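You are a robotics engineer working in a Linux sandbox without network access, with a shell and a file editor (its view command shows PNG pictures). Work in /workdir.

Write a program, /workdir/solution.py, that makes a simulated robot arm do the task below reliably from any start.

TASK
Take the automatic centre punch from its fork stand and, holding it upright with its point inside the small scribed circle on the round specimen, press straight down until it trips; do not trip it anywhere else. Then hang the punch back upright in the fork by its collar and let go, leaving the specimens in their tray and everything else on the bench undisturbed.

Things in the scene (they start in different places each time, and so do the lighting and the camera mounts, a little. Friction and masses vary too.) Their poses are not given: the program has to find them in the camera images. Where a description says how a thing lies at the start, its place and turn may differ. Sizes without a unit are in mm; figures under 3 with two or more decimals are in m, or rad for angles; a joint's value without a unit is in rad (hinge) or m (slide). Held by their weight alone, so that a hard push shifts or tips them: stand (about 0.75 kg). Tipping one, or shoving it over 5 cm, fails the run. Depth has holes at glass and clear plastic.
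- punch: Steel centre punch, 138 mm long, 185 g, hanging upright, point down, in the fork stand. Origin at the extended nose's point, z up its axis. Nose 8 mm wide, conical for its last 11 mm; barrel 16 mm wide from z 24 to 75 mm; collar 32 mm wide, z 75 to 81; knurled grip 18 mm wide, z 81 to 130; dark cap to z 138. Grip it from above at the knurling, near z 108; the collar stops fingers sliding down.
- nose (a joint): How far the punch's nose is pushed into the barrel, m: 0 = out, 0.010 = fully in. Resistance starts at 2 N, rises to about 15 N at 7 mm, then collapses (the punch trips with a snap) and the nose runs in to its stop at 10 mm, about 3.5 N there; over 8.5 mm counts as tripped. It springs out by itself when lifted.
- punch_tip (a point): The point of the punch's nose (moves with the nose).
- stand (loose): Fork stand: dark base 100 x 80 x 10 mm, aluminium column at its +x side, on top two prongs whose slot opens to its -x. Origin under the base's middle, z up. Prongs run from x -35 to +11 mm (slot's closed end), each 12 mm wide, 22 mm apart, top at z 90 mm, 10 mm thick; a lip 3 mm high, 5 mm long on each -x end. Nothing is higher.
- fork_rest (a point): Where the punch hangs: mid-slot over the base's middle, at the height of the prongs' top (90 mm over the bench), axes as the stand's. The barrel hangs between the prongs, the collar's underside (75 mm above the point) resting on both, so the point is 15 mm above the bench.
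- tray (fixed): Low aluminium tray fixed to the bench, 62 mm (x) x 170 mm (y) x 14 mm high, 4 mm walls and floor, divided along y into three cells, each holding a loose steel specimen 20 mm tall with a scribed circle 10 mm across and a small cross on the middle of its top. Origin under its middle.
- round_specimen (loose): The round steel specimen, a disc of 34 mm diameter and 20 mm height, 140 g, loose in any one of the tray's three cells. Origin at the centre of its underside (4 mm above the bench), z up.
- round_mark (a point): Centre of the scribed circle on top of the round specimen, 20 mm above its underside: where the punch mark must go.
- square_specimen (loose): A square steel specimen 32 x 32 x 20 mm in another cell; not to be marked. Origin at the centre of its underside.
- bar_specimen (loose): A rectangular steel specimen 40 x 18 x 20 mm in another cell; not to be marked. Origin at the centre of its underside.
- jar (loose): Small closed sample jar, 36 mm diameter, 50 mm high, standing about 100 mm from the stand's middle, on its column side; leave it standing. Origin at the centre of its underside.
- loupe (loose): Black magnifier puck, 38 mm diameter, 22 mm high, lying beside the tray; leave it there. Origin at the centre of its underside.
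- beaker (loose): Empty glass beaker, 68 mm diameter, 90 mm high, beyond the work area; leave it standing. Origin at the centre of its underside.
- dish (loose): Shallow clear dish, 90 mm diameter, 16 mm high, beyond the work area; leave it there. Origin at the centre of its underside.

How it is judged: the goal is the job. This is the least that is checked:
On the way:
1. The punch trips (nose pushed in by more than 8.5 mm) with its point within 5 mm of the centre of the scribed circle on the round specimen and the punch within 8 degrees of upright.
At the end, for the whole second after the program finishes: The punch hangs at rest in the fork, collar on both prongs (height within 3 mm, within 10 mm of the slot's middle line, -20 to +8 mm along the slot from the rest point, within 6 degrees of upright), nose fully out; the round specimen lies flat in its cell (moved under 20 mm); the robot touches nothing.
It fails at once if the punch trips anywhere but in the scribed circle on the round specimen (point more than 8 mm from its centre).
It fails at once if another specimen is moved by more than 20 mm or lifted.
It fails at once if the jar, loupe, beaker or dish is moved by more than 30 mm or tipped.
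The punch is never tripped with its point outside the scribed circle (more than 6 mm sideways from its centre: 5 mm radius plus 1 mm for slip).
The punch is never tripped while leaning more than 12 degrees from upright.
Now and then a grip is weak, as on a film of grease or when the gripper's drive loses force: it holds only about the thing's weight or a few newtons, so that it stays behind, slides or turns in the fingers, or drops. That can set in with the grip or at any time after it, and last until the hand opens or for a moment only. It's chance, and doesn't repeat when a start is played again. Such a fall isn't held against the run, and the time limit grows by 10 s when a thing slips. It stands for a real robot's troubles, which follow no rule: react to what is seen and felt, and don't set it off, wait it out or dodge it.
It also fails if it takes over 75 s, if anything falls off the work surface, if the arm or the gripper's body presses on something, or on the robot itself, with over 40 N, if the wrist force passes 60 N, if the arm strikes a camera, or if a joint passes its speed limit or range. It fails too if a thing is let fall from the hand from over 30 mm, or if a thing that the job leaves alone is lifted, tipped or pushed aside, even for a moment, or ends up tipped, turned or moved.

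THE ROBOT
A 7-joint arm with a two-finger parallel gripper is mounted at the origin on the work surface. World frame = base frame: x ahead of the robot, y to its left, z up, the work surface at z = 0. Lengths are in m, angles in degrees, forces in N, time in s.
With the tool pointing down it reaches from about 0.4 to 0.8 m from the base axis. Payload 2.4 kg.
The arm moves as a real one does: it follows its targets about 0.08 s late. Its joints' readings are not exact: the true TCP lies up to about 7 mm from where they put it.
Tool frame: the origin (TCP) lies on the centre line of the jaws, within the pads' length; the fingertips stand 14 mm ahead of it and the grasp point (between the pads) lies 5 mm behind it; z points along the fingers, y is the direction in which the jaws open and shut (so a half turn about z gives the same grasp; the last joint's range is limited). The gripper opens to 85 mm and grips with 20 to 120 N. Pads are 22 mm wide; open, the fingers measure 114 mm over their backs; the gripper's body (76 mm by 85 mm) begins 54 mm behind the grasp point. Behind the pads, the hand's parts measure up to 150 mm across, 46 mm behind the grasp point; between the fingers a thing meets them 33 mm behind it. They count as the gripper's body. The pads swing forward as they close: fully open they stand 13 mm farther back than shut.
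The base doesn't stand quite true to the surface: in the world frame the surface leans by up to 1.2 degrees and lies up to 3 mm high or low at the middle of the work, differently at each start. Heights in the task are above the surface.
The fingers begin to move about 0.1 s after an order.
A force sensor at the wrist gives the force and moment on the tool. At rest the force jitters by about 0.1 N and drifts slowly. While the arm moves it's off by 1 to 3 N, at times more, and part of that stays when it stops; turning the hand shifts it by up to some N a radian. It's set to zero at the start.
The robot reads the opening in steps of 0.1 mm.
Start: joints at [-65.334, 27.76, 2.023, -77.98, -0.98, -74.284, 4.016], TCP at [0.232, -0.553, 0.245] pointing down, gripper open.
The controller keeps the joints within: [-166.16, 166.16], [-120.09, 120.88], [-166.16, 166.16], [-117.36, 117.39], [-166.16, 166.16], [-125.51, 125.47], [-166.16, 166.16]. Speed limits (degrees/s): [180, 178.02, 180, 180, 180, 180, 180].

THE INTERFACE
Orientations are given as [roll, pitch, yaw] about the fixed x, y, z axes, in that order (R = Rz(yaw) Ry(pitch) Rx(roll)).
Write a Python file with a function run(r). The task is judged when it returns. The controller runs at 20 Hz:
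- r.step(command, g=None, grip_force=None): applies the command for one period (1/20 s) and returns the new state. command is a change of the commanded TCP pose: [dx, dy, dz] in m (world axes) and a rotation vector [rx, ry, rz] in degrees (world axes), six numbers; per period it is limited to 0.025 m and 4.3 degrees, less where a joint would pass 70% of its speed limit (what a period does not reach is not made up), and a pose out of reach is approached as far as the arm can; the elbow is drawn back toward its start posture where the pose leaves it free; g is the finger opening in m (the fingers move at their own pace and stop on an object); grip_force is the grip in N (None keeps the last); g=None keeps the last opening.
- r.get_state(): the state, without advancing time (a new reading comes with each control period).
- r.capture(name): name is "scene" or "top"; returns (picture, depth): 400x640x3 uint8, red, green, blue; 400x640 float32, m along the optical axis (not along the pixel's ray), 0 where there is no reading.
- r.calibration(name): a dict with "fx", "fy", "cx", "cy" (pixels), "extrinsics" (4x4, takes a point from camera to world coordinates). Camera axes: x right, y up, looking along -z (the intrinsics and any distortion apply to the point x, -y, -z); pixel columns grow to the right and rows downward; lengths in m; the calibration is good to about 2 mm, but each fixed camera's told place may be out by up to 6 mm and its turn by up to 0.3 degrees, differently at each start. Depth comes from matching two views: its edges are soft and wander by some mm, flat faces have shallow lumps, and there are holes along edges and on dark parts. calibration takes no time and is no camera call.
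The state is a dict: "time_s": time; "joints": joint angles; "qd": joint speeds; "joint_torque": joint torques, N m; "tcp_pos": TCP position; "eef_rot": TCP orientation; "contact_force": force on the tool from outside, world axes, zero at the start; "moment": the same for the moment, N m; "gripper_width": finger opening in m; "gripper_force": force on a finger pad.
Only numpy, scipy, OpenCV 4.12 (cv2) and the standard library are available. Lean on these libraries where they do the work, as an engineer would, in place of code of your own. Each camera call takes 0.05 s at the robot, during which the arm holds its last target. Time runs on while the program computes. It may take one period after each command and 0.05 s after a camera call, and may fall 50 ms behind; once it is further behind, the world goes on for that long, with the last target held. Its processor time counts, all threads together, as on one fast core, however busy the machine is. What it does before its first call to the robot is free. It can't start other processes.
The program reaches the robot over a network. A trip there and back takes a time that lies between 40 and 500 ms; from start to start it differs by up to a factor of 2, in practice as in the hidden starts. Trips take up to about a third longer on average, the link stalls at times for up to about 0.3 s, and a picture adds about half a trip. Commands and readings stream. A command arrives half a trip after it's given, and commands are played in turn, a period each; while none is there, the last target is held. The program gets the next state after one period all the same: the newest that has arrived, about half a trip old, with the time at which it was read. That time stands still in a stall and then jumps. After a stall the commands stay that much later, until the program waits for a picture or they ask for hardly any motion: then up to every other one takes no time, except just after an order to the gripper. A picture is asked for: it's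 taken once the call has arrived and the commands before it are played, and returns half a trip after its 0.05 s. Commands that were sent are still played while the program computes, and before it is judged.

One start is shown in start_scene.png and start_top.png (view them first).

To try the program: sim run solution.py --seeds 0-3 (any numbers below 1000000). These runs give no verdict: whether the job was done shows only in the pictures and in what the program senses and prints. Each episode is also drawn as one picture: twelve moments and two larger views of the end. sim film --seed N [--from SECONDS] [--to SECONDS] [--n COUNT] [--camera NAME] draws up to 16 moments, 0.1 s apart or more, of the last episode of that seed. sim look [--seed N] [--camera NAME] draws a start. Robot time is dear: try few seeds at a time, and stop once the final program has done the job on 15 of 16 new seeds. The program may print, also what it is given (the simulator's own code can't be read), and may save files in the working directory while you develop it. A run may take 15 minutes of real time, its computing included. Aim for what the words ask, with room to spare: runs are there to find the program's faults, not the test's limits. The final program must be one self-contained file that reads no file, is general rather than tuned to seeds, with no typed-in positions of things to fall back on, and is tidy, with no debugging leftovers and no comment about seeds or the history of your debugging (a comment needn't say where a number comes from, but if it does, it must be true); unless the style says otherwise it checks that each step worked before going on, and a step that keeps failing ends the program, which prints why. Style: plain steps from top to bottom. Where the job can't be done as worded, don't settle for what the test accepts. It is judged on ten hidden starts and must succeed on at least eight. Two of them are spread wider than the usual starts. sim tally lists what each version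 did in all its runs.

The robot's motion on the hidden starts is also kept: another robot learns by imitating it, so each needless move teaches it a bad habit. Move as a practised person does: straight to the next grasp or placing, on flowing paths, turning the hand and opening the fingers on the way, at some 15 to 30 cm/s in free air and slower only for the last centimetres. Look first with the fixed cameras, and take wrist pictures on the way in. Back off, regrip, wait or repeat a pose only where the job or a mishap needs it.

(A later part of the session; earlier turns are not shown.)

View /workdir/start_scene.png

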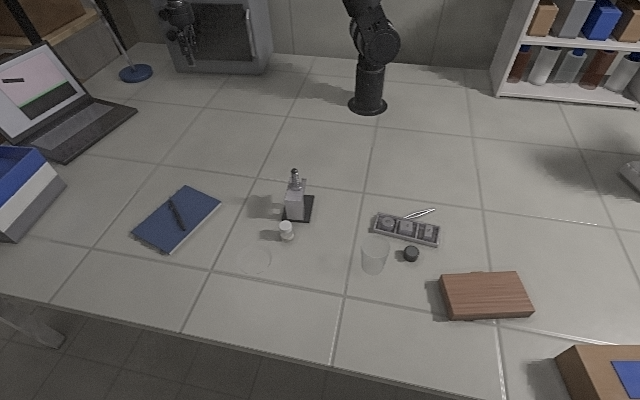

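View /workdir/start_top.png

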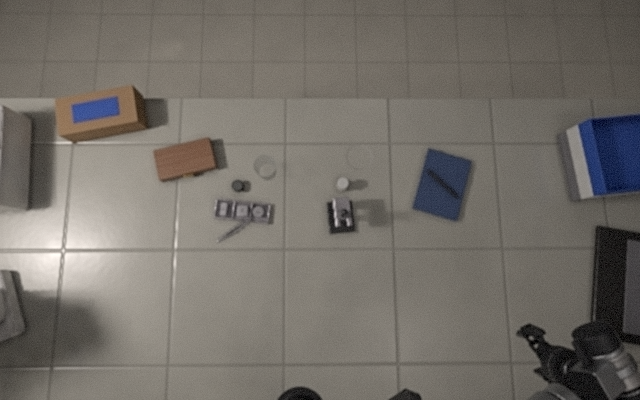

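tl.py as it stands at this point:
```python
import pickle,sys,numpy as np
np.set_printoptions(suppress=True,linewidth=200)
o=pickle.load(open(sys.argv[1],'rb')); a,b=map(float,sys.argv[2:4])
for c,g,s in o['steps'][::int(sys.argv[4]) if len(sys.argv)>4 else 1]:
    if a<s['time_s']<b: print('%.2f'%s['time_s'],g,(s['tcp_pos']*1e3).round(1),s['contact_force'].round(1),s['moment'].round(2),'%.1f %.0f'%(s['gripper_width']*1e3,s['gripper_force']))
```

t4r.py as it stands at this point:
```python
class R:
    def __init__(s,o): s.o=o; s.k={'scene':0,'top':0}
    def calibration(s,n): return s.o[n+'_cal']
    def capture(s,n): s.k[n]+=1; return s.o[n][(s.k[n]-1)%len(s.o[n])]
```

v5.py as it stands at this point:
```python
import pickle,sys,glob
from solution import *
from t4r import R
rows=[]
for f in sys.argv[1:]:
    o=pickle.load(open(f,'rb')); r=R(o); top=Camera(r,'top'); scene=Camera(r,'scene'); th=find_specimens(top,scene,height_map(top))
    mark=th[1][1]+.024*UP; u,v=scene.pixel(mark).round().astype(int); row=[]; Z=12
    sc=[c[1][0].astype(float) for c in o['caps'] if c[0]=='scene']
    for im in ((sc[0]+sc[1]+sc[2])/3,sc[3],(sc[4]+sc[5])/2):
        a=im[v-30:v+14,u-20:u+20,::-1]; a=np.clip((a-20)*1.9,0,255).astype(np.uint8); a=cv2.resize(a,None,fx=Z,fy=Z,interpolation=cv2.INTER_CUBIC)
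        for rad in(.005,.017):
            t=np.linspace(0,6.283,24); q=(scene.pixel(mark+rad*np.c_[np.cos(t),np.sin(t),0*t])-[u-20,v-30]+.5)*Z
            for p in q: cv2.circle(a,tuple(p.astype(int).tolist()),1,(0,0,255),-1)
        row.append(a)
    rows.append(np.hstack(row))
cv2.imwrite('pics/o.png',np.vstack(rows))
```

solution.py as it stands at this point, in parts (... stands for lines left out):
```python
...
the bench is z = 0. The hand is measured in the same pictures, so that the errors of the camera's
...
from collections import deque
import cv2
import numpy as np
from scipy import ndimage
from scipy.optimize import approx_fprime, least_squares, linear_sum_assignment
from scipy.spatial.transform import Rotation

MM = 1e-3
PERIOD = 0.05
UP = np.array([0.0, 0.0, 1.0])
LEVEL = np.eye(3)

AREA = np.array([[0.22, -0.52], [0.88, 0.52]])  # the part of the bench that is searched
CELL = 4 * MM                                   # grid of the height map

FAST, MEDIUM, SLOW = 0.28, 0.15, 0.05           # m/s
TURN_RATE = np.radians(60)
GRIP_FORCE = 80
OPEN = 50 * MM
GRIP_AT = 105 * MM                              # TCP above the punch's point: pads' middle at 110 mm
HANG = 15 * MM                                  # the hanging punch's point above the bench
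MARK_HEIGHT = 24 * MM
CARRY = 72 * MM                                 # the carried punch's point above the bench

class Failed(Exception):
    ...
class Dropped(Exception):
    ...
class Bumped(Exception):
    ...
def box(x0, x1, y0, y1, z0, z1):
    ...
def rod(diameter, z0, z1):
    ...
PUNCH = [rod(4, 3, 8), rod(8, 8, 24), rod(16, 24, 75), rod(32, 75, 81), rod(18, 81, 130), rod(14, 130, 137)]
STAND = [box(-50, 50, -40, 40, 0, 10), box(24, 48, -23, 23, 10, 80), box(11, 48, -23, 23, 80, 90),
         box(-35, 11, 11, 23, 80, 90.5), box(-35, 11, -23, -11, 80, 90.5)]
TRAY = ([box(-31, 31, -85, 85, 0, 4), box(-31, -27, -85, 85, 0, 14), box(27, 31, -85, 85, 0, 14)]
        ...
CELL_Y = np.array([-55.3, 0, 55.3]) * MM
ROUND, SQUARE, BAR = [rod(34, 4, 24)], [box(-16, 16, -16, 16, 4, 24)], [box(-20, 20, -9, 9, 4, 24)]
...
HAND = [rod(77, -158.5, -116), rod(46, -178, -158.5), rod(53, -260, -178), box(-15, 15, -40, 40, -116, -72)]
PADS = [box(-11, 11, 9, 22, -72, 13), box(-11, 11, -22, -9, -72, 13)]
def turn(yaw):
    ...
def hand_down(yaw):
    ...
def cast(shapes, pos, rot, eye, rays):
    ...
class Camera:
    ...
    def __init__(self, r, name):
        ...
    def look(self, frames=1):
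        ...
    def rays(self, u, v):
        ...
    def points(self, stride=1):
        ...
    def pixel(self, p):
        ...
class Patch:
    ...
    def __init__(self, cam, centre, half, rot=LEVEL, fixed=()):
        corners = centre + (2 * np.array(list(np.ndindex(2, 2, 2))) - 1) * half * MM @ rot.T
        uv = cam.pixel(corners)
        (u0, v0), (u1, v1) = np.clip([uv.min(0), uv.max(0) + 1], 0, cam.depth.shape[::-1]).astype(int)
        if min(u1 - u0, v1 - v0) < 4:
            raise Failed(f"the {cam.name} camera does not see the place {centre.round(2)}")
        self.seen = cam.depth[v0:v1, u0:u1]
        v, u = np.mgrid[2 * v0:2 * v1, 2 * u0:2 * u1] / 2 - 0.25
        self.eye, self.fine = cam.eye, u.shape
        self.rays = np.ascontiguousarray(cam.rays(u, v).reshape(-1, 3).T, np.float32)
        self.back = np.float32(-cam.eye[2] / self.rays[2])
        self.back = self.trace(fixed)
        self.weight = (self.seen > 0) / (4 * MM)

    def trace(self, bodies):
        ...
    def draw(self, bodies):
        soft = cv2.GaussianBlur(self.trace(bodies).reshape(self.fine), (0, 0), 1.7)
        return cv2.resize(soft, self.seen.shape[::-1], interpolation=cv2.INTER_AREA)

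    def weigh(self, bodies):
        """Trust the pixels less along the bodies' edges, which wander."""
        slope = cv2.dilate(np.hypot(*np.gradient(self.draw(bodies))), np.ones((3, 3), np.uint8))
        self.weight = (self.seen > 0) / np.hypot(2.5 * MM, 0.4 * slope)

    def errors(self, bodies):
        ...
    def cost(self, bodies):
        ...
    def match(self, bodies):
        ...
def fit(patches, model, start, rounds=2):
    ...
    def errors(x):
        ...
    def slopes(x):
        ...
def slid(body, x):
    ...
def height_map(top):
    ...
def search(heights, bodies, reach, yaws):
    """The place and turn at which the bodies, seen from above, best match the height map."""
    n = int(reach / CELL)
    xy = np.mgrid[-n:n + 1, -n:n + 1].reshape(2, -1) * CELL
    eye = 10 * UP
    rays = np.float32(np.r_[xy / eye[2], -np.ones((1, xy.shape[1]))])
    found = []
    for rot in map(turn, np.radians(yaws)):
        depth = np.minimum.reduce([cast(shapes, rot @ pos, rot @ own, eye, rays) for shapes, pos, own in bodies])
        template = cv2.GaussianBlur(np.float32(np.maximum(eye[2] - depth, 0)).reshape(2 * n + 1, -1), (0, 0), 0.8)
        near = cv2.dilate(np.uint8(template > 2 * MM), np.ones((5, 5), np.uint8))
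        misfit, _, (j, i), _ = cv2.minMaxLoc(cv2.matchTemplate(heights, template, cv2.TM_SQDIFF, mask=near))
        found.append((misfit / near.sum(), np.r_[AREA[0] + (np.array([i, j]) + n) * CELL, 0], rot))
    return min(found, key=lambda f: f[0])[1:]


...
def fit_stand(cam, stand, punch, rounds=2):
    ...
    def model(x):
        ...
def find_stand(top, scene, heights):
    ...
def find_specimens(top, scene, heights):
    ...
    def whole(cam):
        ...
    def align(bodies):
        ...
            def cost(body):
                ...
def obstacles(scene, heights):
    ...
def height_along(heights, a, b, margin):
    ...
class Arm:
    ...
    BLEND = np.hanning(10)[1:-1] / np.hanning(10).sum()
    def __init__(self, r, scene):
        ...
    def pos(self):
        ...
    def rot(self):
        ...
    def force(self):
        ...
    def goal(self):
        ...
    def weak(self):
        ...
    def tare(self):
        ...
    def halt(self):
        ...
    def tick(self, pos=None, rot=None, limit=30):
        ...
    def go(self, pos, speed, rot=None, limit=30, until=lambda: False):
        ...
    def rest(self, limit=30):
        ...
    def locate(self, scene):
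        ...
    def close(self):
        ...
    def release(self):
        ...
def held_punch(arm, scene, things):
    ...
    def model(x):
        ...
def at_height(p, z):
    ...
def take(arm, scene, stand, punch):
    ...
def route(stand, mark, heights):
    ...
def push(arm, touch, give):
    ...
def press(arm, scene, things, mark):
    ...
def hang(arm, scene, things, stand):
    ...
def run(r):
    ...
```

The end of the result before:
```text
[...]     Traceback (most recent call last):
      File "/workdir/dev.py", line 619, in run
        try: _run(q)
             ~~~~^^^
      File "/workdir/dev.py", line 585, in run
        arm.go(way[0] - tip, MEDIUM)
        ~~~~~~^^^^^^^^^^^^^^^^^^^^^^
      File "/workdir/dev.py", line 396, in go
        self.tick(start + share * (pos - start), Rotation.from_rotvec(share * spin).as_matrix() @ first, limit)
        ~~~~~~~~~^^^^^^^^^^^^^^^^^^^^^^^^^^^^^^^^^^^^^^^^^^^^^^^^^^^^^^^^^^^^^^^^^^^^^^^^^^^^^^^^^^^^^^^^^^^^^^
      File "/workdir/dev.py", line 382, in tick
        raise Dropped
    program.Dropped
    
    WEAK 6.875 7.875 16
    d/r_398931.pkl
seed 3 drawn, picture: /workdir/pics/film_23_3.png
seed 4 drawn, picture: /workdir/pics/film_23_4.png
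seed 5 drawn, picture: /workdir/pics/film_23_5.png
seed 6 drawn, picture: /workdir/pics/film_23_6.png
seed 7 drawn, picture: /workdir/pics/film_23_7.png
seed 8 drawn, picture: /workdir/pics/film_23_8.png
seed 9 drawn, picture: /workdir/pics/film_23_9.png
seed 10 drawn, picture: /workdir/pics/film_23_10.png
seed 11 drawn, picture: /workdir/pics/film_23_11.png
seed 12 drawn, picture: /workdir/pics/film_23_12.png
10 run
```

```bash
cd /workdir; python3 tl.py d/r_392722.pkl 6.2 9; echo; python3 tl.py d/r_398931.pkl 6.7 9; echo;  python3 tl.py d/r_448973.pkl 8.4 9; sim film --seed 11 --from 6.6 --to 8.7 --n 12
```

View /workdir/pics/film_23_11.png

View /workdir/pics/film_23_12.png

```text
6.22 0.0 [476.6 -77.9 117.3] [ 0.2 -0.1 -0.4] [-0.01  0.02  0.01] 16.2 78
6.28 0.0 [476.7 -77.9 117.2] [-0.5  0.2  4.4] [0.09 0.14 0.01] 16.2 78
6.33 0.0 [476.7 -77.9 117.2] [-1.3  0.1  5.2] [0.1  0.27 0.  ] 16.2 78
6.38 0.0 [476.8 -77.9 117.2] [-0.2  0.   3.8] [0.06 0.05 0.  ] 16.2 78
6.42 0.0 [476.8 -77.9 117.1] [0.1 0.4 2.1] [0.11 0.06 0.02] 16.5 60
6.49 0.0 [476.7 -77.8 116.9] [ 0.1 -0.1  1.6] [ 0.01 -0.04 -0.01] 17.5 17
6.53 0.0 [476.6 -77.8 116.8] [ 0.4 -0.2  1.6] [-0.   -0.05  0.01] 17.5 16
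6.58 0.0 [476.6 -77.8 116.7] [ 0.2 -0.2  1.7] [-0.01 -0.04 -0.01] 17.6 15
6.63 0.0 [476.6 -77.8 116.8] [ 0.2  0.  -0.9] [-0.    0.03  0.02] 17.6 15
6.68 0.0 [476.4 -77.6 117.1] [ 0.4  0.1 -1.5] [ 0.   -0.02 -0.01] 17.6 15
6.73 0.0 [475.8 -77.5 118.1] [ 0.7  0.5 -2.2] [0.01 0.01 0.  ] 17.6 15
6.78 0.0 [475.5 -77.5 120.8] [ 0.5  0.2 -2.4] [ 0.03 -0.   -0.  ] 17.6 14
6.83 0.0 [475.4 -77.4 124.5] [ 0.6  0.8 -2. ] [ 0.03 -0.    0.02] 17.6 12
6.88 0.0 [475.8 -77.5 131.6] [ 0.5 -0.2 -0.7] [0.   0.03 0.01] 17.5 10
6.93 0.0 [476.3 -77.6 138.2] [ 0.9 -0.5 -0.4] [-0.02  0.03  0.01] 17.5 9
6.98 0.0 [476.8 -77.6 144.5] [ 0.9 -0.3 -0.8] [-0.01  0.02 -0.  ] 17.1 14
7.03 0.0 [477.  -77.5 149.9] [ 0.4  0.1 -0.9] [ 0.    0.01 -0.01] 16.5 15
7.09 0.0 [476.9 -77.5 154.8] [ 0.1 -0.1 -0.3] [-0.02  0.01  0.01] 15.6 13
7.12 0.0 [476.8 -77.4 157.2] [-0.   0.4 -1.2] [0.03 0.02 0.  ] 15.0 15
7.19 0.0 [476.9 -77.5 162.1] [-0.9  0.5 13.7] [ 0.08  0.08 -0.  ] 8.3 11
7.22 0.0 [477.1 -77.5 164.5] [ 0.5 -0.1  0. ] [-0.02 -0.02 -0.  ] 3.0 0

6.72 0.0 [547.5 245.8 116.7] [-0.1 -0.2  0.4] [0.01 0.02 0.  ] 36.0 0
6.78 0.0 [547.8 245.9 117.2] [ 0.1 -0.1  0.5] [ 0.01  0.   -0.  ] 31.3 0
6.83 0.0 [548.2 246.1 117.6] [-0.  -0.1  0.2] [ 0.02  0.01 -0.02] 23.9 0
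6.88 0.0 [548.4 246.2 117.8] [-1.7 -0.9  7.8] [-0.21  0.36 -0.01] 16.8 46
6.92 0.0 [548.6 246.2 118. ] [-0.3 -0.  -1. ] [-0.01  0.08  0.  ] 16.2 78
6.97 0.0 [548.6 246.3 117.9] [-0.5  0.   3.5] [ 0.02  0.13 -0.  ] 16.2 78
7.03 0.0 [548.6 246.3 117.9] [-1.1 -0.3  3.8] [-0.06  0.26 -0.  ] 16.2 78
7.08 0.0 [548.6 246.3 117.9] [-0.6  0.1  3.6] [ 0.06  0.14 -0.01] 16.2 78
7.12 0.0 [548.6 246.3 117.9] [ 0.  -0.1 -0.1] [-0.01  0.03 -0.01] 16.5 60
7.17 0.0 [548.6 246.3 117.7] [0.1 0.1 2.3] [ 0.06 -0.02  0.  ] 17.4 22
7.22 0.0 [548.6 246.3 117.6] [0.3 0.3 2.1] [ 0.09 -0.02 -0.  ] 17.5 19
7.28 0.0 [548.6 246.3 117.6] [0.2 0.2 1.5] [ 0.07 -0.02  0.  ] 17.5 19
7.33 0.0 [548.6 246.3 117.6] [ 0.  -0.3 -1.9] [ 0.01  0.01 -0.01] 17.5 19
7.38 0.0 [548.3 246.2 118.1] [ 0.2  0.  -1.9] [ 0.03 -0.02  0.  ] 17.5 19
7.42 0.0 [547.7 245.9 119.5] [ 0.3 -0.5 -1.7] [ 0.02  0.02 -0.01] 17.5 18
7.47 0.0 [547.4 245.9 122.1] [ 0.1 -0.1 -1.9] [ 0.02  0.02 -0.01] 17.5 17
7.53 0.0 [547.5 246.  127.9] [ 0.2 -0.3 -1.7] [-0.01  0.03  0.  ] 17.5 14
7.58 0.0 [547.9 246.2 133.9] [ 0.3 -0.4 -0.7] [-0.02  0.03  0.  ] 17.5 12
7.62 0.0 [548.3 246.5 139.9] [-0.2 -0.   0.1] [ 0.02  0.02 -0.01] 17.3 12
7.67 0.0 [548.5 246.7 145.2] [ 0.1 -0.3 -1.2] [ 0.01  0.03 -0.01] 16.8 17
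7.72 0.0 [548.4 246.8 149.4] [-0.  -0.  -1.3] [ 0.03  0.01 -0.01] 16.5 18
7.78 0.0 [548.2 246.9 153. ] [ 0.2 -0.  -1.4] [0.03 0.02 0.  ] 16.1 18
7.83 0.0 [548.  246.8 156.3] [ 0.3  0.3 -1.1] [ 0.06  0.01 -0.01] 15.0 20
7.88 0.0 [547.8 246.8 159.7] [ 0.5 -0.1 -1.8] [ 0.05  0.04 -0.  ] 14.1 18
7.92 0.0 [548.2 246.8 163.8] [1.4 0.6 2.4] [ 0.06 -0.08 -0.  ] 7.1 0

8.41 0.0 [490.8  80.7 171.3] [ 0.2 -0.6 -1.7] [0.   0.01 0.03] 16.1 78
8.46 0.0 [490.8  80.9 171.3] [ 0.5 -1.  -1.7] [-0.03 -0.    0.02] 16.1 78
8.51 0.0 [490.8  81.6 171.2] [ 0.5 -0.7 -1.7] [0.03 0.02 0.02] 16.1 78
8.55 0.0 [490.9  81.9 170.9] [ 0.3 -0.5 -1.6] [ 0.03 -0.    0.03] 16.1 78
8.61 0.0 [491.2  82.1 169.9] [-0.1 -0.8 -1. ] [0.   0.   0.03] 16.1 78
8.66 0.0 [491.9  82.3 168.5] [ 0.2 -0.8 -0.5] [ 0.   -0.01  0.02] 16.8 41
8.71 0.0 [492.5  82.6 165.8] [ 0.4 -0.5 -0.8] [-0. -0.  0.] 17.6 14
8.76 0.0 [492.4  82.9 161.9] [ 0.  -0.7 -2. ] [0.01 0.02 0.01] 16.0 79
8.81 0.0 [491.8  83.1 157.1] [ 0.1 -0.8 -2.5] [ 0.02 -0.    0.02] 16.0 78
8.85 0.0 [491.2  83.3 153.1] [-0.2 -0.3 -2.4] [0.   0.   0.01] 16.0 78
8.92 0.0 [490.6  83.5 147.3] [-0.3 -0.4 -2.7] [0.01 0.02 0.01] 16.0 78
8.95 0.0 [490.4  83.5 145. ] [-0.2 -0.6 -2.5] [-0.02  0.04  0.02] 16.0 78
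picture: /workdir/pics/part_0_11.png
```

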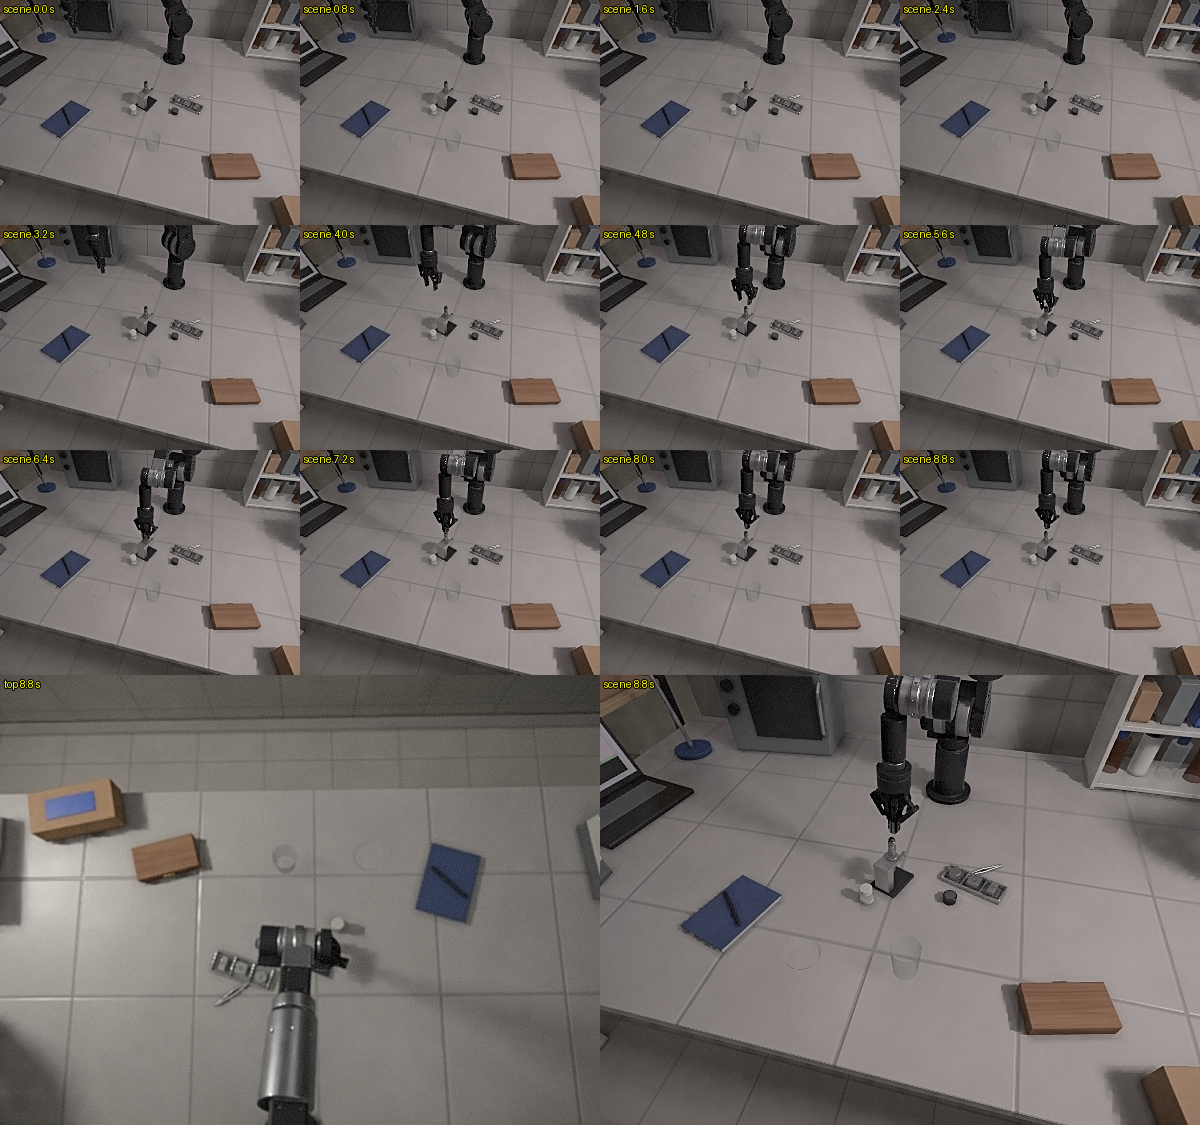

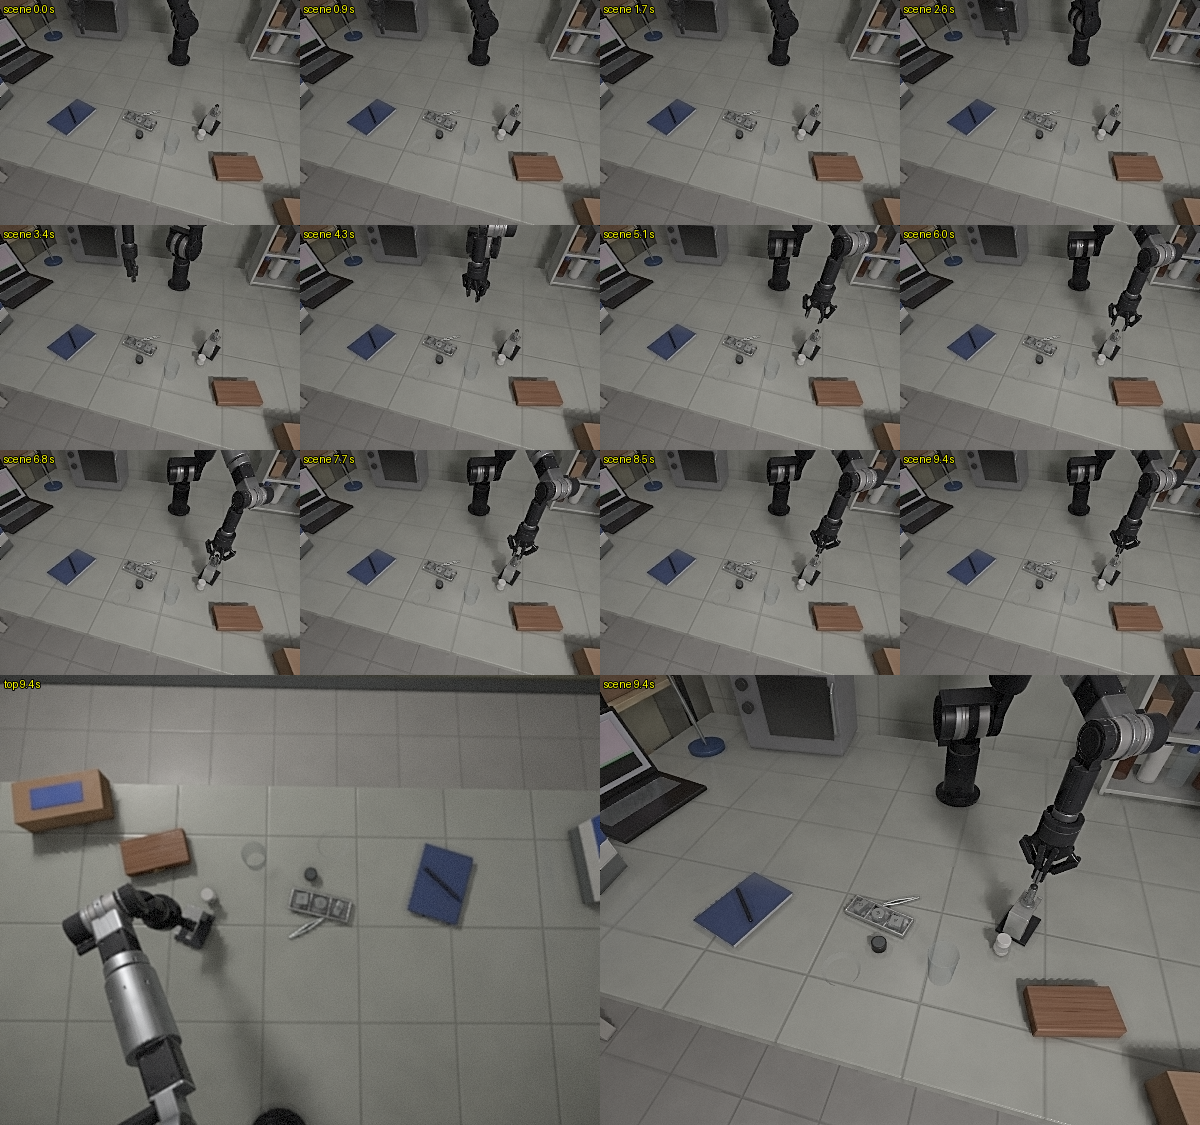

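```bash
cd /workdir; cat > v6.py <<'E'
import pickle,sys,glob,io,contextlib
from solution import *
from t4r import R
np.set_printoptions(suppress=True,linewidth=200)
T=[]
for f in sorted(glob.glob('d/r_*.pkl')) if len(sys.argv)<2 else sys.argv[1:]:
    o=pickle.load(open(f,'rb'))
    if 'press' not in o: continue
    r=R(o); top=Camera(r,'top'); scene=Camera(r,'scene')
    with contextlib.redirect_stdout(io.StringIO()): th=find_specimens(top,scene,height_map(top))
    mark=th[1][1]+.024*UP; u,v=scene.pixel(mark).round().astype(int); Z=12
    im=np.mean([a[0][0] for a in o['press']],0); st=np.array([a[0][1] for a in o['press']]); scene.depth=np.float32(st.sum(0)/np.maximum((st>0).sum(0),1))
    s=o['press'][1][1]; pos=(s['tcp_pos']-scene.origin)@scene.lean+o['press_off']; rot=scene.lean.T@Rotation.from_euler('xyz',s['eef_rot'],degrees=True).as_matrix()
    P=[rod(4,13,18),rod(8,18,24)]+PUNCH[2:]
    patch=Patch(scene,mark+.035*UP,(25,25,45),fixed=th+[(PADS,pos,rot),(HAND,pos,rot)])
    x=fit([patch],lambda x:[(P,mark+[x[0]*MM,x[1]*MM,-.01],LEVEL)],np.zeros(2),3)
    print(f,'upright fit',x.round(1),'tcp-mark',((pos-mark)/MM).round(1))
    a=im[v-26:v+12,u-16:u+16,::-1]; a=np.clip((a-20)*1.9,0,255).astype(np.uint8); a=cv2.resize(a,None,fx=Z,fy=Z,interpolation=cv2.INTER_CUBIC)
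    t=np.linspace(0,6.283,24); side=np.cross(UP,scene.eye-mark); side/=np.linalg.norm(side)
    pts=[mark+rad*np.c_[np.cos(t),np.sin(t),0*t]+z*UP for rad,z in((.005,0),(.017,0),(.016,.065))]+[mark+k*.008*side+np.linspace(.014,.055,12)[:,None]*UP for k in(-1,1)]
    for p in (scene.pixel(np.vstack(pts))-[u-16,v-26]+.5)*Z: cv2.circle(a,tuple(p.astype(int).tolist()),1,(0,0,255),-1)
    T.append(a)
while len(T)%4: T.append(T[0]*0)
cv2.imwrite('pics/o.png',np.vstack([np.hstack(T[i:i+4]) for i in range(0,len(T),4)]))
E
python3 v6.py
```

View /workdir/pics/o.png

```text
d/r_380815.pkl upright fit [-0.1 -0.5] tcp-mark [ 0.5 -0.  95.8]
d/r_395428.pkl upright fit [6.7 0.1] tcp-mark [ 6.1 -0.8 95.2]
d/r_405745.pkl upright fit [ 1.7 -1.2] tcp-mark [ 3.4 -2.4 94.2]
d/r_410870.pkl upright fit [ 1.6 -0.3] tcp-mark [ 3.   0.7 96.6]
d/r_422255.pkl upright fit [ 0.5 -0.6] tcp-mark [ 2.5  0.5 93.6]
d/r_435795.pkl upright fit [ 1.8 -0.1] tcp-mark [-0.   0.2 94.7]
d/r_448973.pkl upright fit [ 2.7 -0.9] tcp-mark [ 3.   0.7 98.7]
d/r_449865.pkl upright fit [ 2.4 -1.3] tcp-mark [-0.7  0.5 94.3]
```

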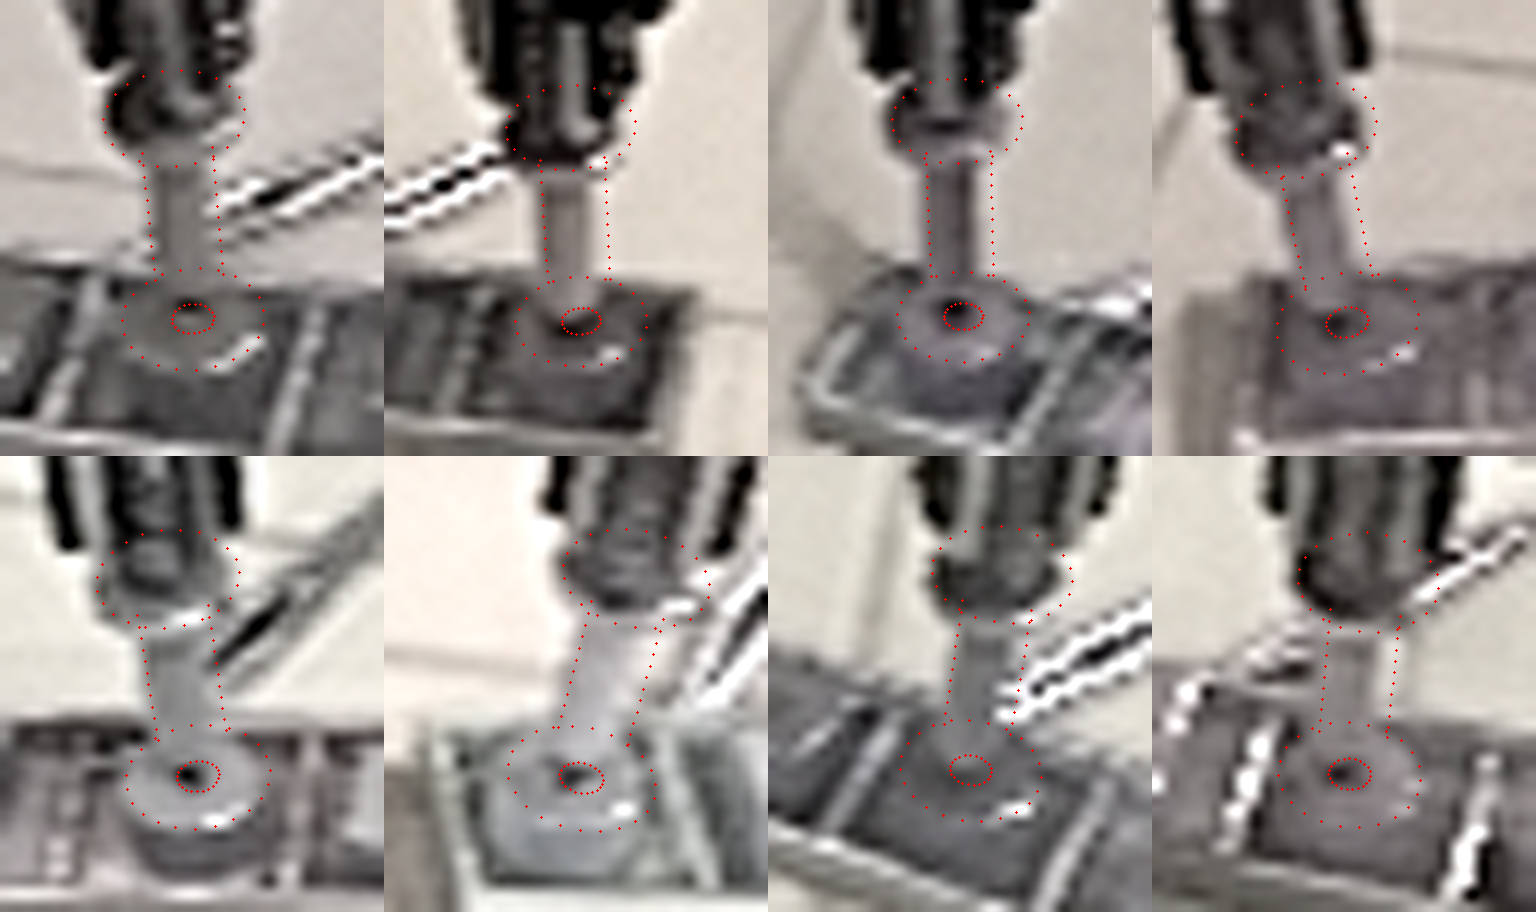

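```bash
cd /workdir; cat > t5.py <<'E'
import pickle,sys,glob,io,contextlib
from solution import *
from t4r import R
np.set_printoptions(suppress=True,linewidth=200)
A=[];B=[];C=[];ALL=[]
for f in sorted(glob.glob('d/r_*.pkl')):
    o=pickle.load(open(f,'rb'))
    r=R(o); top=Camera(r,'top'); scene=Camera(r,'scene'); h=height_map(top)
    with contextlib.redirect_stdout(io.StringIO()): th=find_specimens(top,scene,h); stand,punch=find_stand(top,scene,h)
    mark=th[1][1]+.024*UP
    g=np.mgrid[-30:30.1:.2,-30:30.1:.2]*MM
    uv=np.float32(scene.pixel(mark+np.dstack([g[0],g[1],0*g[0]])))
    def rect(im): a=cv2.remap(np.float32(im.mean(-1)),uv,None,cv2.INTER_CUBIC); return a/a[100:200,100:200].mean()
    A.append(rect(np.mean([a[0] for a in o['scene'][:3]],0)))
    uv2=np.float32(top.pixel(mark+np.dstack([g[0],g[1],0*g[0]]))); a=cv2.remap(np.float32(np.mean([a[0] for a in o['top'][:2]],0).mean(-1)),uv2,None,cv2.INTER_CUBIC); C.append(a/a[100:200,100:200].mean())
    if 'press' not in o: continue
    B.append(rect(np.mean([a[0][0] for a in o['press']],0)))
    sc=[(c[1],c[2]) for c in o['caps'] if c[0]=='scene']
    print(f)
    for k,((im,d),s) in enumerate([sc[3],sc[4]]+o['press']):
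        scene.depth=d; pos=(s['tcp_pos']-scene.origin)@scene.lean; rot=scene.lean.T@Rotation.from_euler('xyz',s['eef_rot'],degrees=True).as_matrix()
        p=Patch(scene, pos - 155 * MM * rot[:, 2], (35, 40, 35)); sh=fit([p], lambda x: [(HAND, pos + x * MM, rot)], np.zeros(3),4); pos=pos+sh*MM
        P=PUNCH if k<2 else [rod(4,13,18),rod(8,18,24)]+PUNCH[2:]
        def model(x):
            lean = Rotation.from_rotvec(np.radians(x[3] if len(x)>3 else 0) * rot[:, 1]).as_matrix()
            return [(P, pos + rot @ [x[0] * MM, x[1] * MM, 0] - lean[:, 2] * (GRIP_AT + x[2] * MM), lean)]
        patch = Patch(scene, pos - 75 * MM * UP, (35, 20, 60), rot, th + [stand,(PADS, pos, rot), (HAND, pos, rot)])
        x=fit([patch],model,np.zeros(3),3); y=fit([patch],model,np.zeros(4),3)
        z=fit([patch],lambda q:model([q[0],q[1],1.2]),np.zeros(2),3)
        print('  ',k,'hand',sh.round(1),'upright',x.round(1),'free',y.round(1),'fixedz',z.round(1), 'tip-mark',((model(x)[0][1]-mark)/MM).round(1) if k>1 else '')
out=[]
for L in(A,C,B):
    a=np.median(L,0); a=cv2.cvtColor(np.clip((a-.6)*350,0,255).astype(np.uint8),cv2.COLOR_GRAY2BGR); a=cv2.resize(a,None,fx=2,fy=2)
    cv2.circle(a,(301,301),170,(0,0,255)); cv2.circle(a,(301,301),50,(0,0,255)); cv2.drawMarker(a,(301,301),(0,0,255),0,10); out.append(a)
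cv2.imwrite('pics/o.png',np.hstack(out))
E
python3 t5.py
```

View /workdir/pics/o.png

```text
d/r_380815.pkl
   0 hand [-5.3 -1.4  3.5] upright [-0.9  0.7  2.1] free [-1.4  0.2  0.9  1.3] fixedz [-0.5  0.3] tip-mark 
   1 hand [-2.5 -1.7  2.8] upright [ 0.9 -0.9 -0.8] free [ 1.1 -0.7  0.2 -1.5] fixedz [ 0.3 -0.9] tip-mark 
   2 hand [-5.2 -1.6  3.1] upright [-0.1  0.2  0.2] free [ 0.2  0.6  1.5 -0.9] fixedz [-0.4  0.5] tip-mark [ 0.3 -0.4 -9.9]
   3 hand [-5.3 -1.1  3. ] upright [ 0.4  0.2 -0.6] free [ 0.   0.8  0.2 -0.6] fixedz [-0.1  0.8] tip-mark [ 0.7 -0.2 -9.2]
   4 hand [-5.6 -1.2  3. ] upright [ 0.6 -0.4 -1.4] free [ 1.5  0.7  1.1 -2.5] fixedz [0.3 0.1] tip-mark [ 0.8  0.1 -8.3]
d/r_395428.pkl
   0 hand [-3.7 -3.4 -0.7] upright [-1.2 -0.8  1.2] free [-1.   0.4  2.2 -1.7] fixedz [-1.4 -0.8] tip-mark 
   1 hand [-2.4 -2.8 -1.2] upright [1.1 1.6 1.4] free [0.9 1.5 0.9 0.5] fixedz [1.2 1.6] tip-mark 
   2 hand [-3.  -2.8 -0.8] upright [-1.2  0.2  0.2] free [-0.8  0.2  0.3 -0.6] fixedz [-1.5  0.6] tip-mark [  5.6  -0.1 -10.1]
   3 hand [-3.2 -2.9 -1.1] upright [ 0.1 -0.7 -1.1] free [ 1.  -0.3  0.1 -2. ] fixedz [-0.2  0. ] tip-mark [ 7.   0.3 -9. ]
   4 hand [-2.9 -2.9 -0.7] upright [-1.2 -0.5  0.2] free [ 0.4  0.2  2.5 -3.4] fixedz [-0.8 -0.7] tip-mark [ 6.   0.5 -9.9]
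d/r_405745.pkl
   0 hand [ 0.7 -5.   4.7] upright [-1.1 -0.6  1.7] free [-0.5  0.7  2.8 -2.7] fixedz [-1.  -0.9] tip-mark 
   1 hand [ 2.9 -4.7  2.7] upright [-0.8 -0.4 -0.5] free [-0.3 -0.4 -0.3 -1.1] fixedz [-1.3 -0.1] tip-mark 
   2 hand [ 0.6 -4.3  5. ] upright [-1.  -0.2  0.8] free [-0.7  0.3  1.9 -1.5] fixedz [-1.  -0.1] tip-mark [  2.6  -1.4 -10.8]
   3 hand [ 0.2 -4.2  4.7] upright [-2.5  0.5  1.2] free [-0.4 -0.5 -0.6 -1.5] fixedz [-2.   0.3] tip-mark [  0.6  -1.2 -11.5]
   4 hand [ 0.2 -4.9  4.9] upright [-1.8 -0.4 -0. ] free [-0.4  0.5  2.4 -1.9] fixedz [-2.2 -0.1] tip-mark [  1.5  -1.4 -10. ]
d/r_410870.pkl
   0 hand [-3.4 -2.9  6.4] upright [-1.   0.1  2.3] free [-1.   0.1  3.1 -0.8] fixedz [-1.  0.] tip-mark 
   1 hand [-1.  -1.6  6.6] upright [2.  0.7 1.6] free [ 3.3  0.5  2.3 -2.5] fixedz [1.8 0.8] tip-mark 
   2 hand [-2.9 -1.3  6.7] upright [-2.2  0.4  1.4] free [-1.8  0.4  0.8 -0.8] fixedz [-2.1  0.6] tip-mark [ 1.7  0.9 -9.7]
   3 hand [-2.8 -2.1  6.7] upright [-1.6  0.5  0.7] free [-1.4  0.5  1.2 -1.3] fixedz [-1.8  0.5] tip-mark [ 2.4  0.2 -9. ]
   4 hand [-2.8 -1.5  7.1] upright [-2.   0.2  1.9] free [-1.8  0.4  3.1 -1.6] fixedz [-2.1  0.2] tip-mark [ 1.9  1.  -9.8]
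d/r_422255.pkl
   0 hand [-6.1 -1.6 -0.1] upright [-0.5 -0.   1.8] free [-0.5 -0.   0.9  0.3] fixedz [-0.2 -0. ] tip-mark 
   1 hand [-3.8  0.4  1.5] upright [2.9 0.6 0.1] free [ 3.4  0.9 -1.4 -0.9] fixedz [2.9 0.6] tip-mark 
   2 hand [-5.4 -0.6  1.4] upright [0. 0. 0.] free [ 0.3 -0.2  1.7 -2.6] fixedz [-0. -0.] tip-mark [  3.1   1.7 -10.2]
   3 hand [-5.4 -1.   1.2] upright [ 0.3 -0.2  0.5] free [ 0.8 -0.2  1.8 -3.1] fixedz [ 0. -0.] tip-mark [  3.3   1.6 -10.8]
   4 hand [-6.1 -1.   0.7] upright [ 0.8  0.1 -0.8] free [ 1.4  0.   1.1 -3.1] fixedz [ 0.7 -0.1] tip-mark [  3.1   1.6 -10.1]
d/r_435795.pkl
   0 hand [ 0.7 -1.3 -4.2] upright [1.9 0.3 0.4] free [ 1.8  0.3 -0.  -0.7] fixedz [1.7 0.3] tip-mark 
   1 hand [-3.3 -5.8 -2. ] upright [ 0.2  0.2 -1.1] free [-0.1  0.2 -1.3  0.2] fixedz [-0.   0.4] tip-mark 
   2 hand [ 2.4 -2.6 -3.6] upright [-1.   0.1  0.9] free [-0.6  0.   2.5 -2. ] fixedz [-0.9  0. ] tip-mark [  0.7  -1.1 -10.6]
   3 hand [ 2.1 -2.6 -3.5] upright [-0.2 -0.   1.5] free [-0.2 -0.   1.3 -0.1] fixedz [-0. -0.] tip-mark [  1.1  -1.1 -11.1]
   4 hand [ 2.1 -2.8 -3.5] upright [-0.6  0.1  0.2] free [-0.3  0.1  0.9 -1.3] fixedz [-0.7  0.1] tip-mark [ 0.8 -1.4 -9.9]
d/r_448973.pkl
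   0 hand [0.7 1.4 1.7] upright [-0.   0.1  0. ] free [ 0.3  0.2  2.5 -1.2] fixedz [0.  0.4] tip-mark 
   1 hand [-2.4  2.1  1.3] upright [-1.9  1.   5. ] free [-2.2  0.8  3.7  1.7] fixedz [-1.6  1.1] tip-mark 
   2 hand [0.7 1.  2.7] upright [-0.8  1.1  2.1] free [-0.2 -0.   4.2 -2.6] fixedz [-1.1  0.1] tip-mark [ 2.6 -0.8 -7.3]
   3 hand [1.3 1.1 1.6] upright [-0.9  1.2  2.7] free [ 0.1  1.2  3.6 -2.7] fixedz [-0.5  1.4] tip-mark [ 3.2 -0.9 -9.1]
   4 hand [0.9 0.9 2.5] upright [-0.2  0.1  1.8] free [ 0.7  0.5  2.8 -2.8] fixedz [-0.1  0.2] tip-mark [ 3.1  0.2 -7.3]
d/r_449865.pkl
   0 hand [ 0.8 -1.6  2.1] upright [3.5 0.5 1. ] free [ 3.6  0.6  2.1 -1.2] fixedz [3.6 0.4] tip-mark 
   1 hand [ 1.1 -3.5  2.7] upright [ 0.9 -1.   1.5] free [ 0.6 -0.6  2.1 -0.4] fixedz [ 1.4 -1.2] tip-mark 
   2 hand [ 1.3 -3.4  4. ] upright [ 2.3  0.4 -0.1] free [ 2.8  0.4  2.  -2.4] fixedz [2.1 0.3] tip-mark [ 1.9 -2.1 -8.4]
   3 hand [ 1.7 -3.8  3.7] upright [ 1.5 -0.2 -0.4] free [ 1.7 -0.1  1.1 -1.6] fixedz [ 1.3 -0. ] tip-mark [ 1.8 -1.8 -8.4]
   4 hand [ 1.2 -3.6  3.6] upright [ 3.   0.3 -1.4] free [ 3.4  0.4  0.9 -1.6] fixedz [2.6 0.3] tip-mark [ 2.6 -2.4 -7.6]
```

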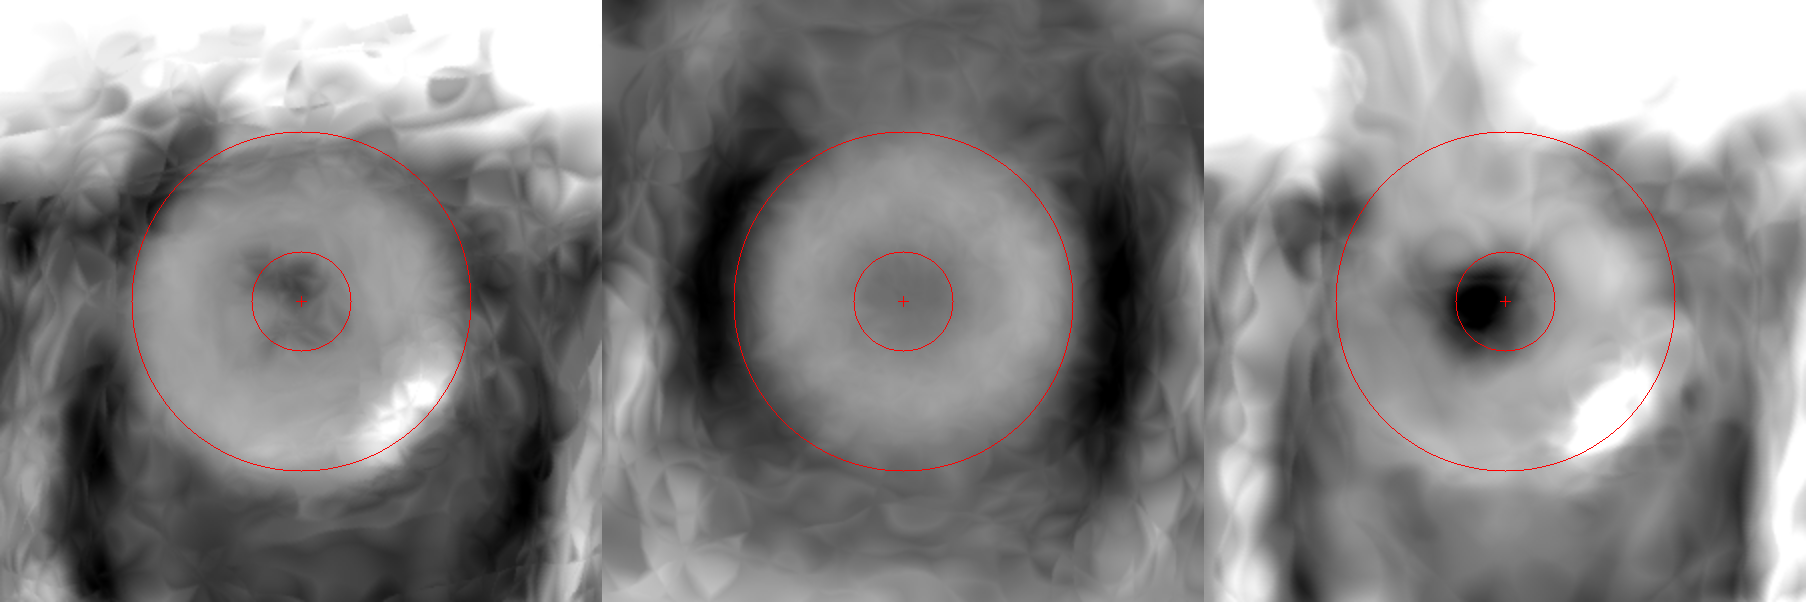

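```bash
cd /workdir; python3 - <<'E'
s=open('solution.py').read()
s=s.replace('''        v, u = np.mgrid[2 * v0:2 * v1, 2 * u0:2 * u1] / 2 - 0.25
''','''        # Four rays to a pixel, staggered so that a straight edge does not move in steps.
        v, u = np.mgrid[2 * v0:2 * v1, 2 * u0:2 * u1]
        v, u = (v + u * 0.382 % 1) / 2 - 0.5, (u + v * 0.382 % 1) / 2 - 0.5
''').replace("(0, 0), 1.7)","(0, 0), 2 * BLUR)").replace("FAST, MEDIUM, SLOW =","BLUR = 0.85                                     # softness of depth edges, pixels\n\nFAST, MEDIUM, SLOW =").replace("height map\n\nBLUR","height map\nBLUR")
s=s.replace("0.4 * slope","WANDER * slope").replace("\n\nFAST, MEDIUM","\nWANDER = 0.4                                    # how far they wander, pixels\n\nFAST, MEDIUM")
open('solution.py','w').write(s)
E
cat > t6.py <<'E'
import pickle,sys,glob,io,contextlib
import solution as S
from solution import *
from t4r import R
np.set_printoptions(suppress=True,linewidth=200)
D=[]
for f in sorted(glob.glob('d/r_*.pkl')):
    o=pickle.load(open(f,'rb'))
    if 'press' not in o: continue
    r=R(o); top=Camera(r,'top'); scene=Camera(r,'scene'); h=height_map(top)
    with contextlib.redirect_stdout(io.StringIO()): th=find_specimens(top,scene,h); stand,punch=find_stand(top,scene,h)
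    sc=[(c[1],c[2]) for c in o['caps'] if c[0]=='scene']
    for k,((im,d),s) in enumerate([sc[3],sc[4]]+o['press']):
        scene.depth=d; pos=(s['tcp_pos']-scene.origin)@scene.lean; rot=scene.lean.T@Rotation.from_euler('xyz',s['eef_rot'],degrees=True).as_matrix()
        p=Patch(scene, pos - 155 * MM * rot[:, 2], (35, 40, 35)); sh=fit([p], lambda x: [(HAND, pos + x * MM, rot)], np.zeros(3),4); pos=pos+sh*MM
        D.append((k,pos,rot,Patch(scene, pos - 75 * MM * UP, (35, 20, 60), rot, th + [stand,(PADS, pos, rot), (HAND, pos, rot)])))
def irls(patches, model, start, steps):
    x=np.array(start,float)
    def errors(x):
        b=model(x); return np.concatenate([p.errors(b) for p in patches])
    for _ in range(steps):
        for p in patches: p.weigh(model(x))
        e=errors(x); J=np.stack([(errors(x+d)-errors(x-d)) for d in .5*np.eye(len(x))],1); w=1/np.sqrt(1+e**2/4)
        x-=np.linalg.lstsq(J*w[:,None],e*w,rcond=None)[0]
    return x
for fn,n in((fit,3),(irls,6)):
 for S.BLUR,S.WANDER in((.7,.4),(.85,.4),(1,.4),(1.15,.4),(.85,.7),(1,.7),(1,.25)):
    X=[];Y=[];c=0
    for k,pos,rot,patch in D:
        P=PUNCH if k<2 else [rod(4,13,18),rod(8,18,24)]+PUNCH[2:]
        def model(x):
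            lean = Rotation.from_rotvec(np.radians(x[3] if len(x)>3 else 0) * rot[:, 1]).as_matrix()
            return [(P, pos + rot @ [x[0] * MM, x[1] * MM, 0] - lean[:, 2] * (GRIP_AT + x[2] * MM), lean)]
        X.append(fn([patch],model,np.zeros(3),n)); Y.append(fn([patch],model,np.zeros(4),n)); patch.weight=(patch.seen>0)/.006; c+=patch.cost(model(Y[-1]))
    X=np.reshape(X,(-1,5,3));Y=np.reshape(Y,(-1,5,4))
    print(fn.__name__,S.BLUR,S.WANDER,int(c),'mean',X.mean((0,1)).round(1),'sd',np.sqrt(X.var(1,ddof=1).mean(0)).round(2),'tilt',Y[...,3].mean(0).round(1),Y[...,3].std(0).round(1))
E
python3 t6.py
```

```text
fit 0.7 0.4 11924 mean [-0.2  0.2  0.8] sd [1.11 0.57 1.4 ] tilt [-1.1 -0.9 -1.7 -1.1 -2.3] [0.9 1.3 0.9 0.9 0.8]
fit 0.85 0.4 12073 mean [0.1 0.2 0.5] sd [1.13 0.6  1.42] tilt [-1.1 -0.7 -1.8 -0.9 -2.3] [0.9 1.4 1.  0.9 0.9]
fit 1 0.4 12800 mean [0.2 0.2 0.2] sd [1.24 0.68 1.68] tilt [-1.  -0.3 -1.2 -0.9 -2.1] [1.  1.5 1.  1.1 0.9]
fit 1.15 0.4 13954 mean [ 0.4 -0.  -0.3] sd [1.13 0.7  1.41] tilt [-0.1 -0.2 -1.2 -0.9 -1.6] [1.1 1.6 1.  1.2 0.9]
fit 0.85 0.7 12197 mean [0.1 0.1 0.4] sd [1.12 0.56 1.47] tilt [-0.4 -0.7 -1.8 -1.2 -2.2] [1.1 1.3 0.9 1.  0.8]
fit 1 0.7 12919 mean [0.3 0.1 0.2] sd [1.2  0.62 1.63] tilt [-0.6 -0.4 -1.8 -1.  -2. ] [1.  1.5 0.9 1.1 0.9]
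fit 1 0.25 12727 mean [0.2 0.2 0.1] sd [1.18 0.64 1.28] tilt [-0.9 -0.6 -1.2 -1.  -1.9] [0.9 1.7 0.9 1.4 1. ]
irls 0.7 0.4 11972 mean [-0.   0.3  0.9] sd [1.24 0.56 1.27] tilt [-1.1 -1.  -1.8 -1.7 -2.4] [1.  1.4 1.  1.  0.7]
irls 0.85 0.4 12189 mean [0.1 0.2 0.7] sd [1.25 0.63 1.56] tilt [-1.1 -0.7 -1.8 -1.6 -2.2] [0.9 1.5 0.8 1.  0.6]
irls 1 0.4 12852 mean [0.3 0.1 0.4] sd [1.3  0.66 1.64] tilt [-0.7 -0.8 -1.6 -1.4 -2. ] [1.1 1.7 0.7 1.1 0.9]
irls 1.15 0.4 14005 mean [0.5 0.  0.1] sd [1.36 0.81 1.84] tilt [-0.3 -0.2 -1.2 -1.1 -1.7] [1.3 2.2 0.8 1.1 0.9]
irls 0.85 0.7 12241 mean [0.2 0.1 0.7] sd [1.25 0.65 1.66] tilt [-0.7 -0.5 -1.7 -1.5 -2.1] [1.1 1.4 0.7 1.  0.5]
irls 1 0.7 12941 mean [0.4 0.  0.4] sd [1.25 0.66 1.7 ] tilt [-0.7 -0.5 -1.6 -1.4 -2. ] [1.3 1.4 1.  1.2 0.7]
irls 1 0.25 12764 mean [0.2 0.1 0.4] sd [1.25 0.72 1.97] tilt [-0.7 -0.5 -1.2 -1.3 -2. ] [1.  1.6 0.8 1.2 0.9]
```

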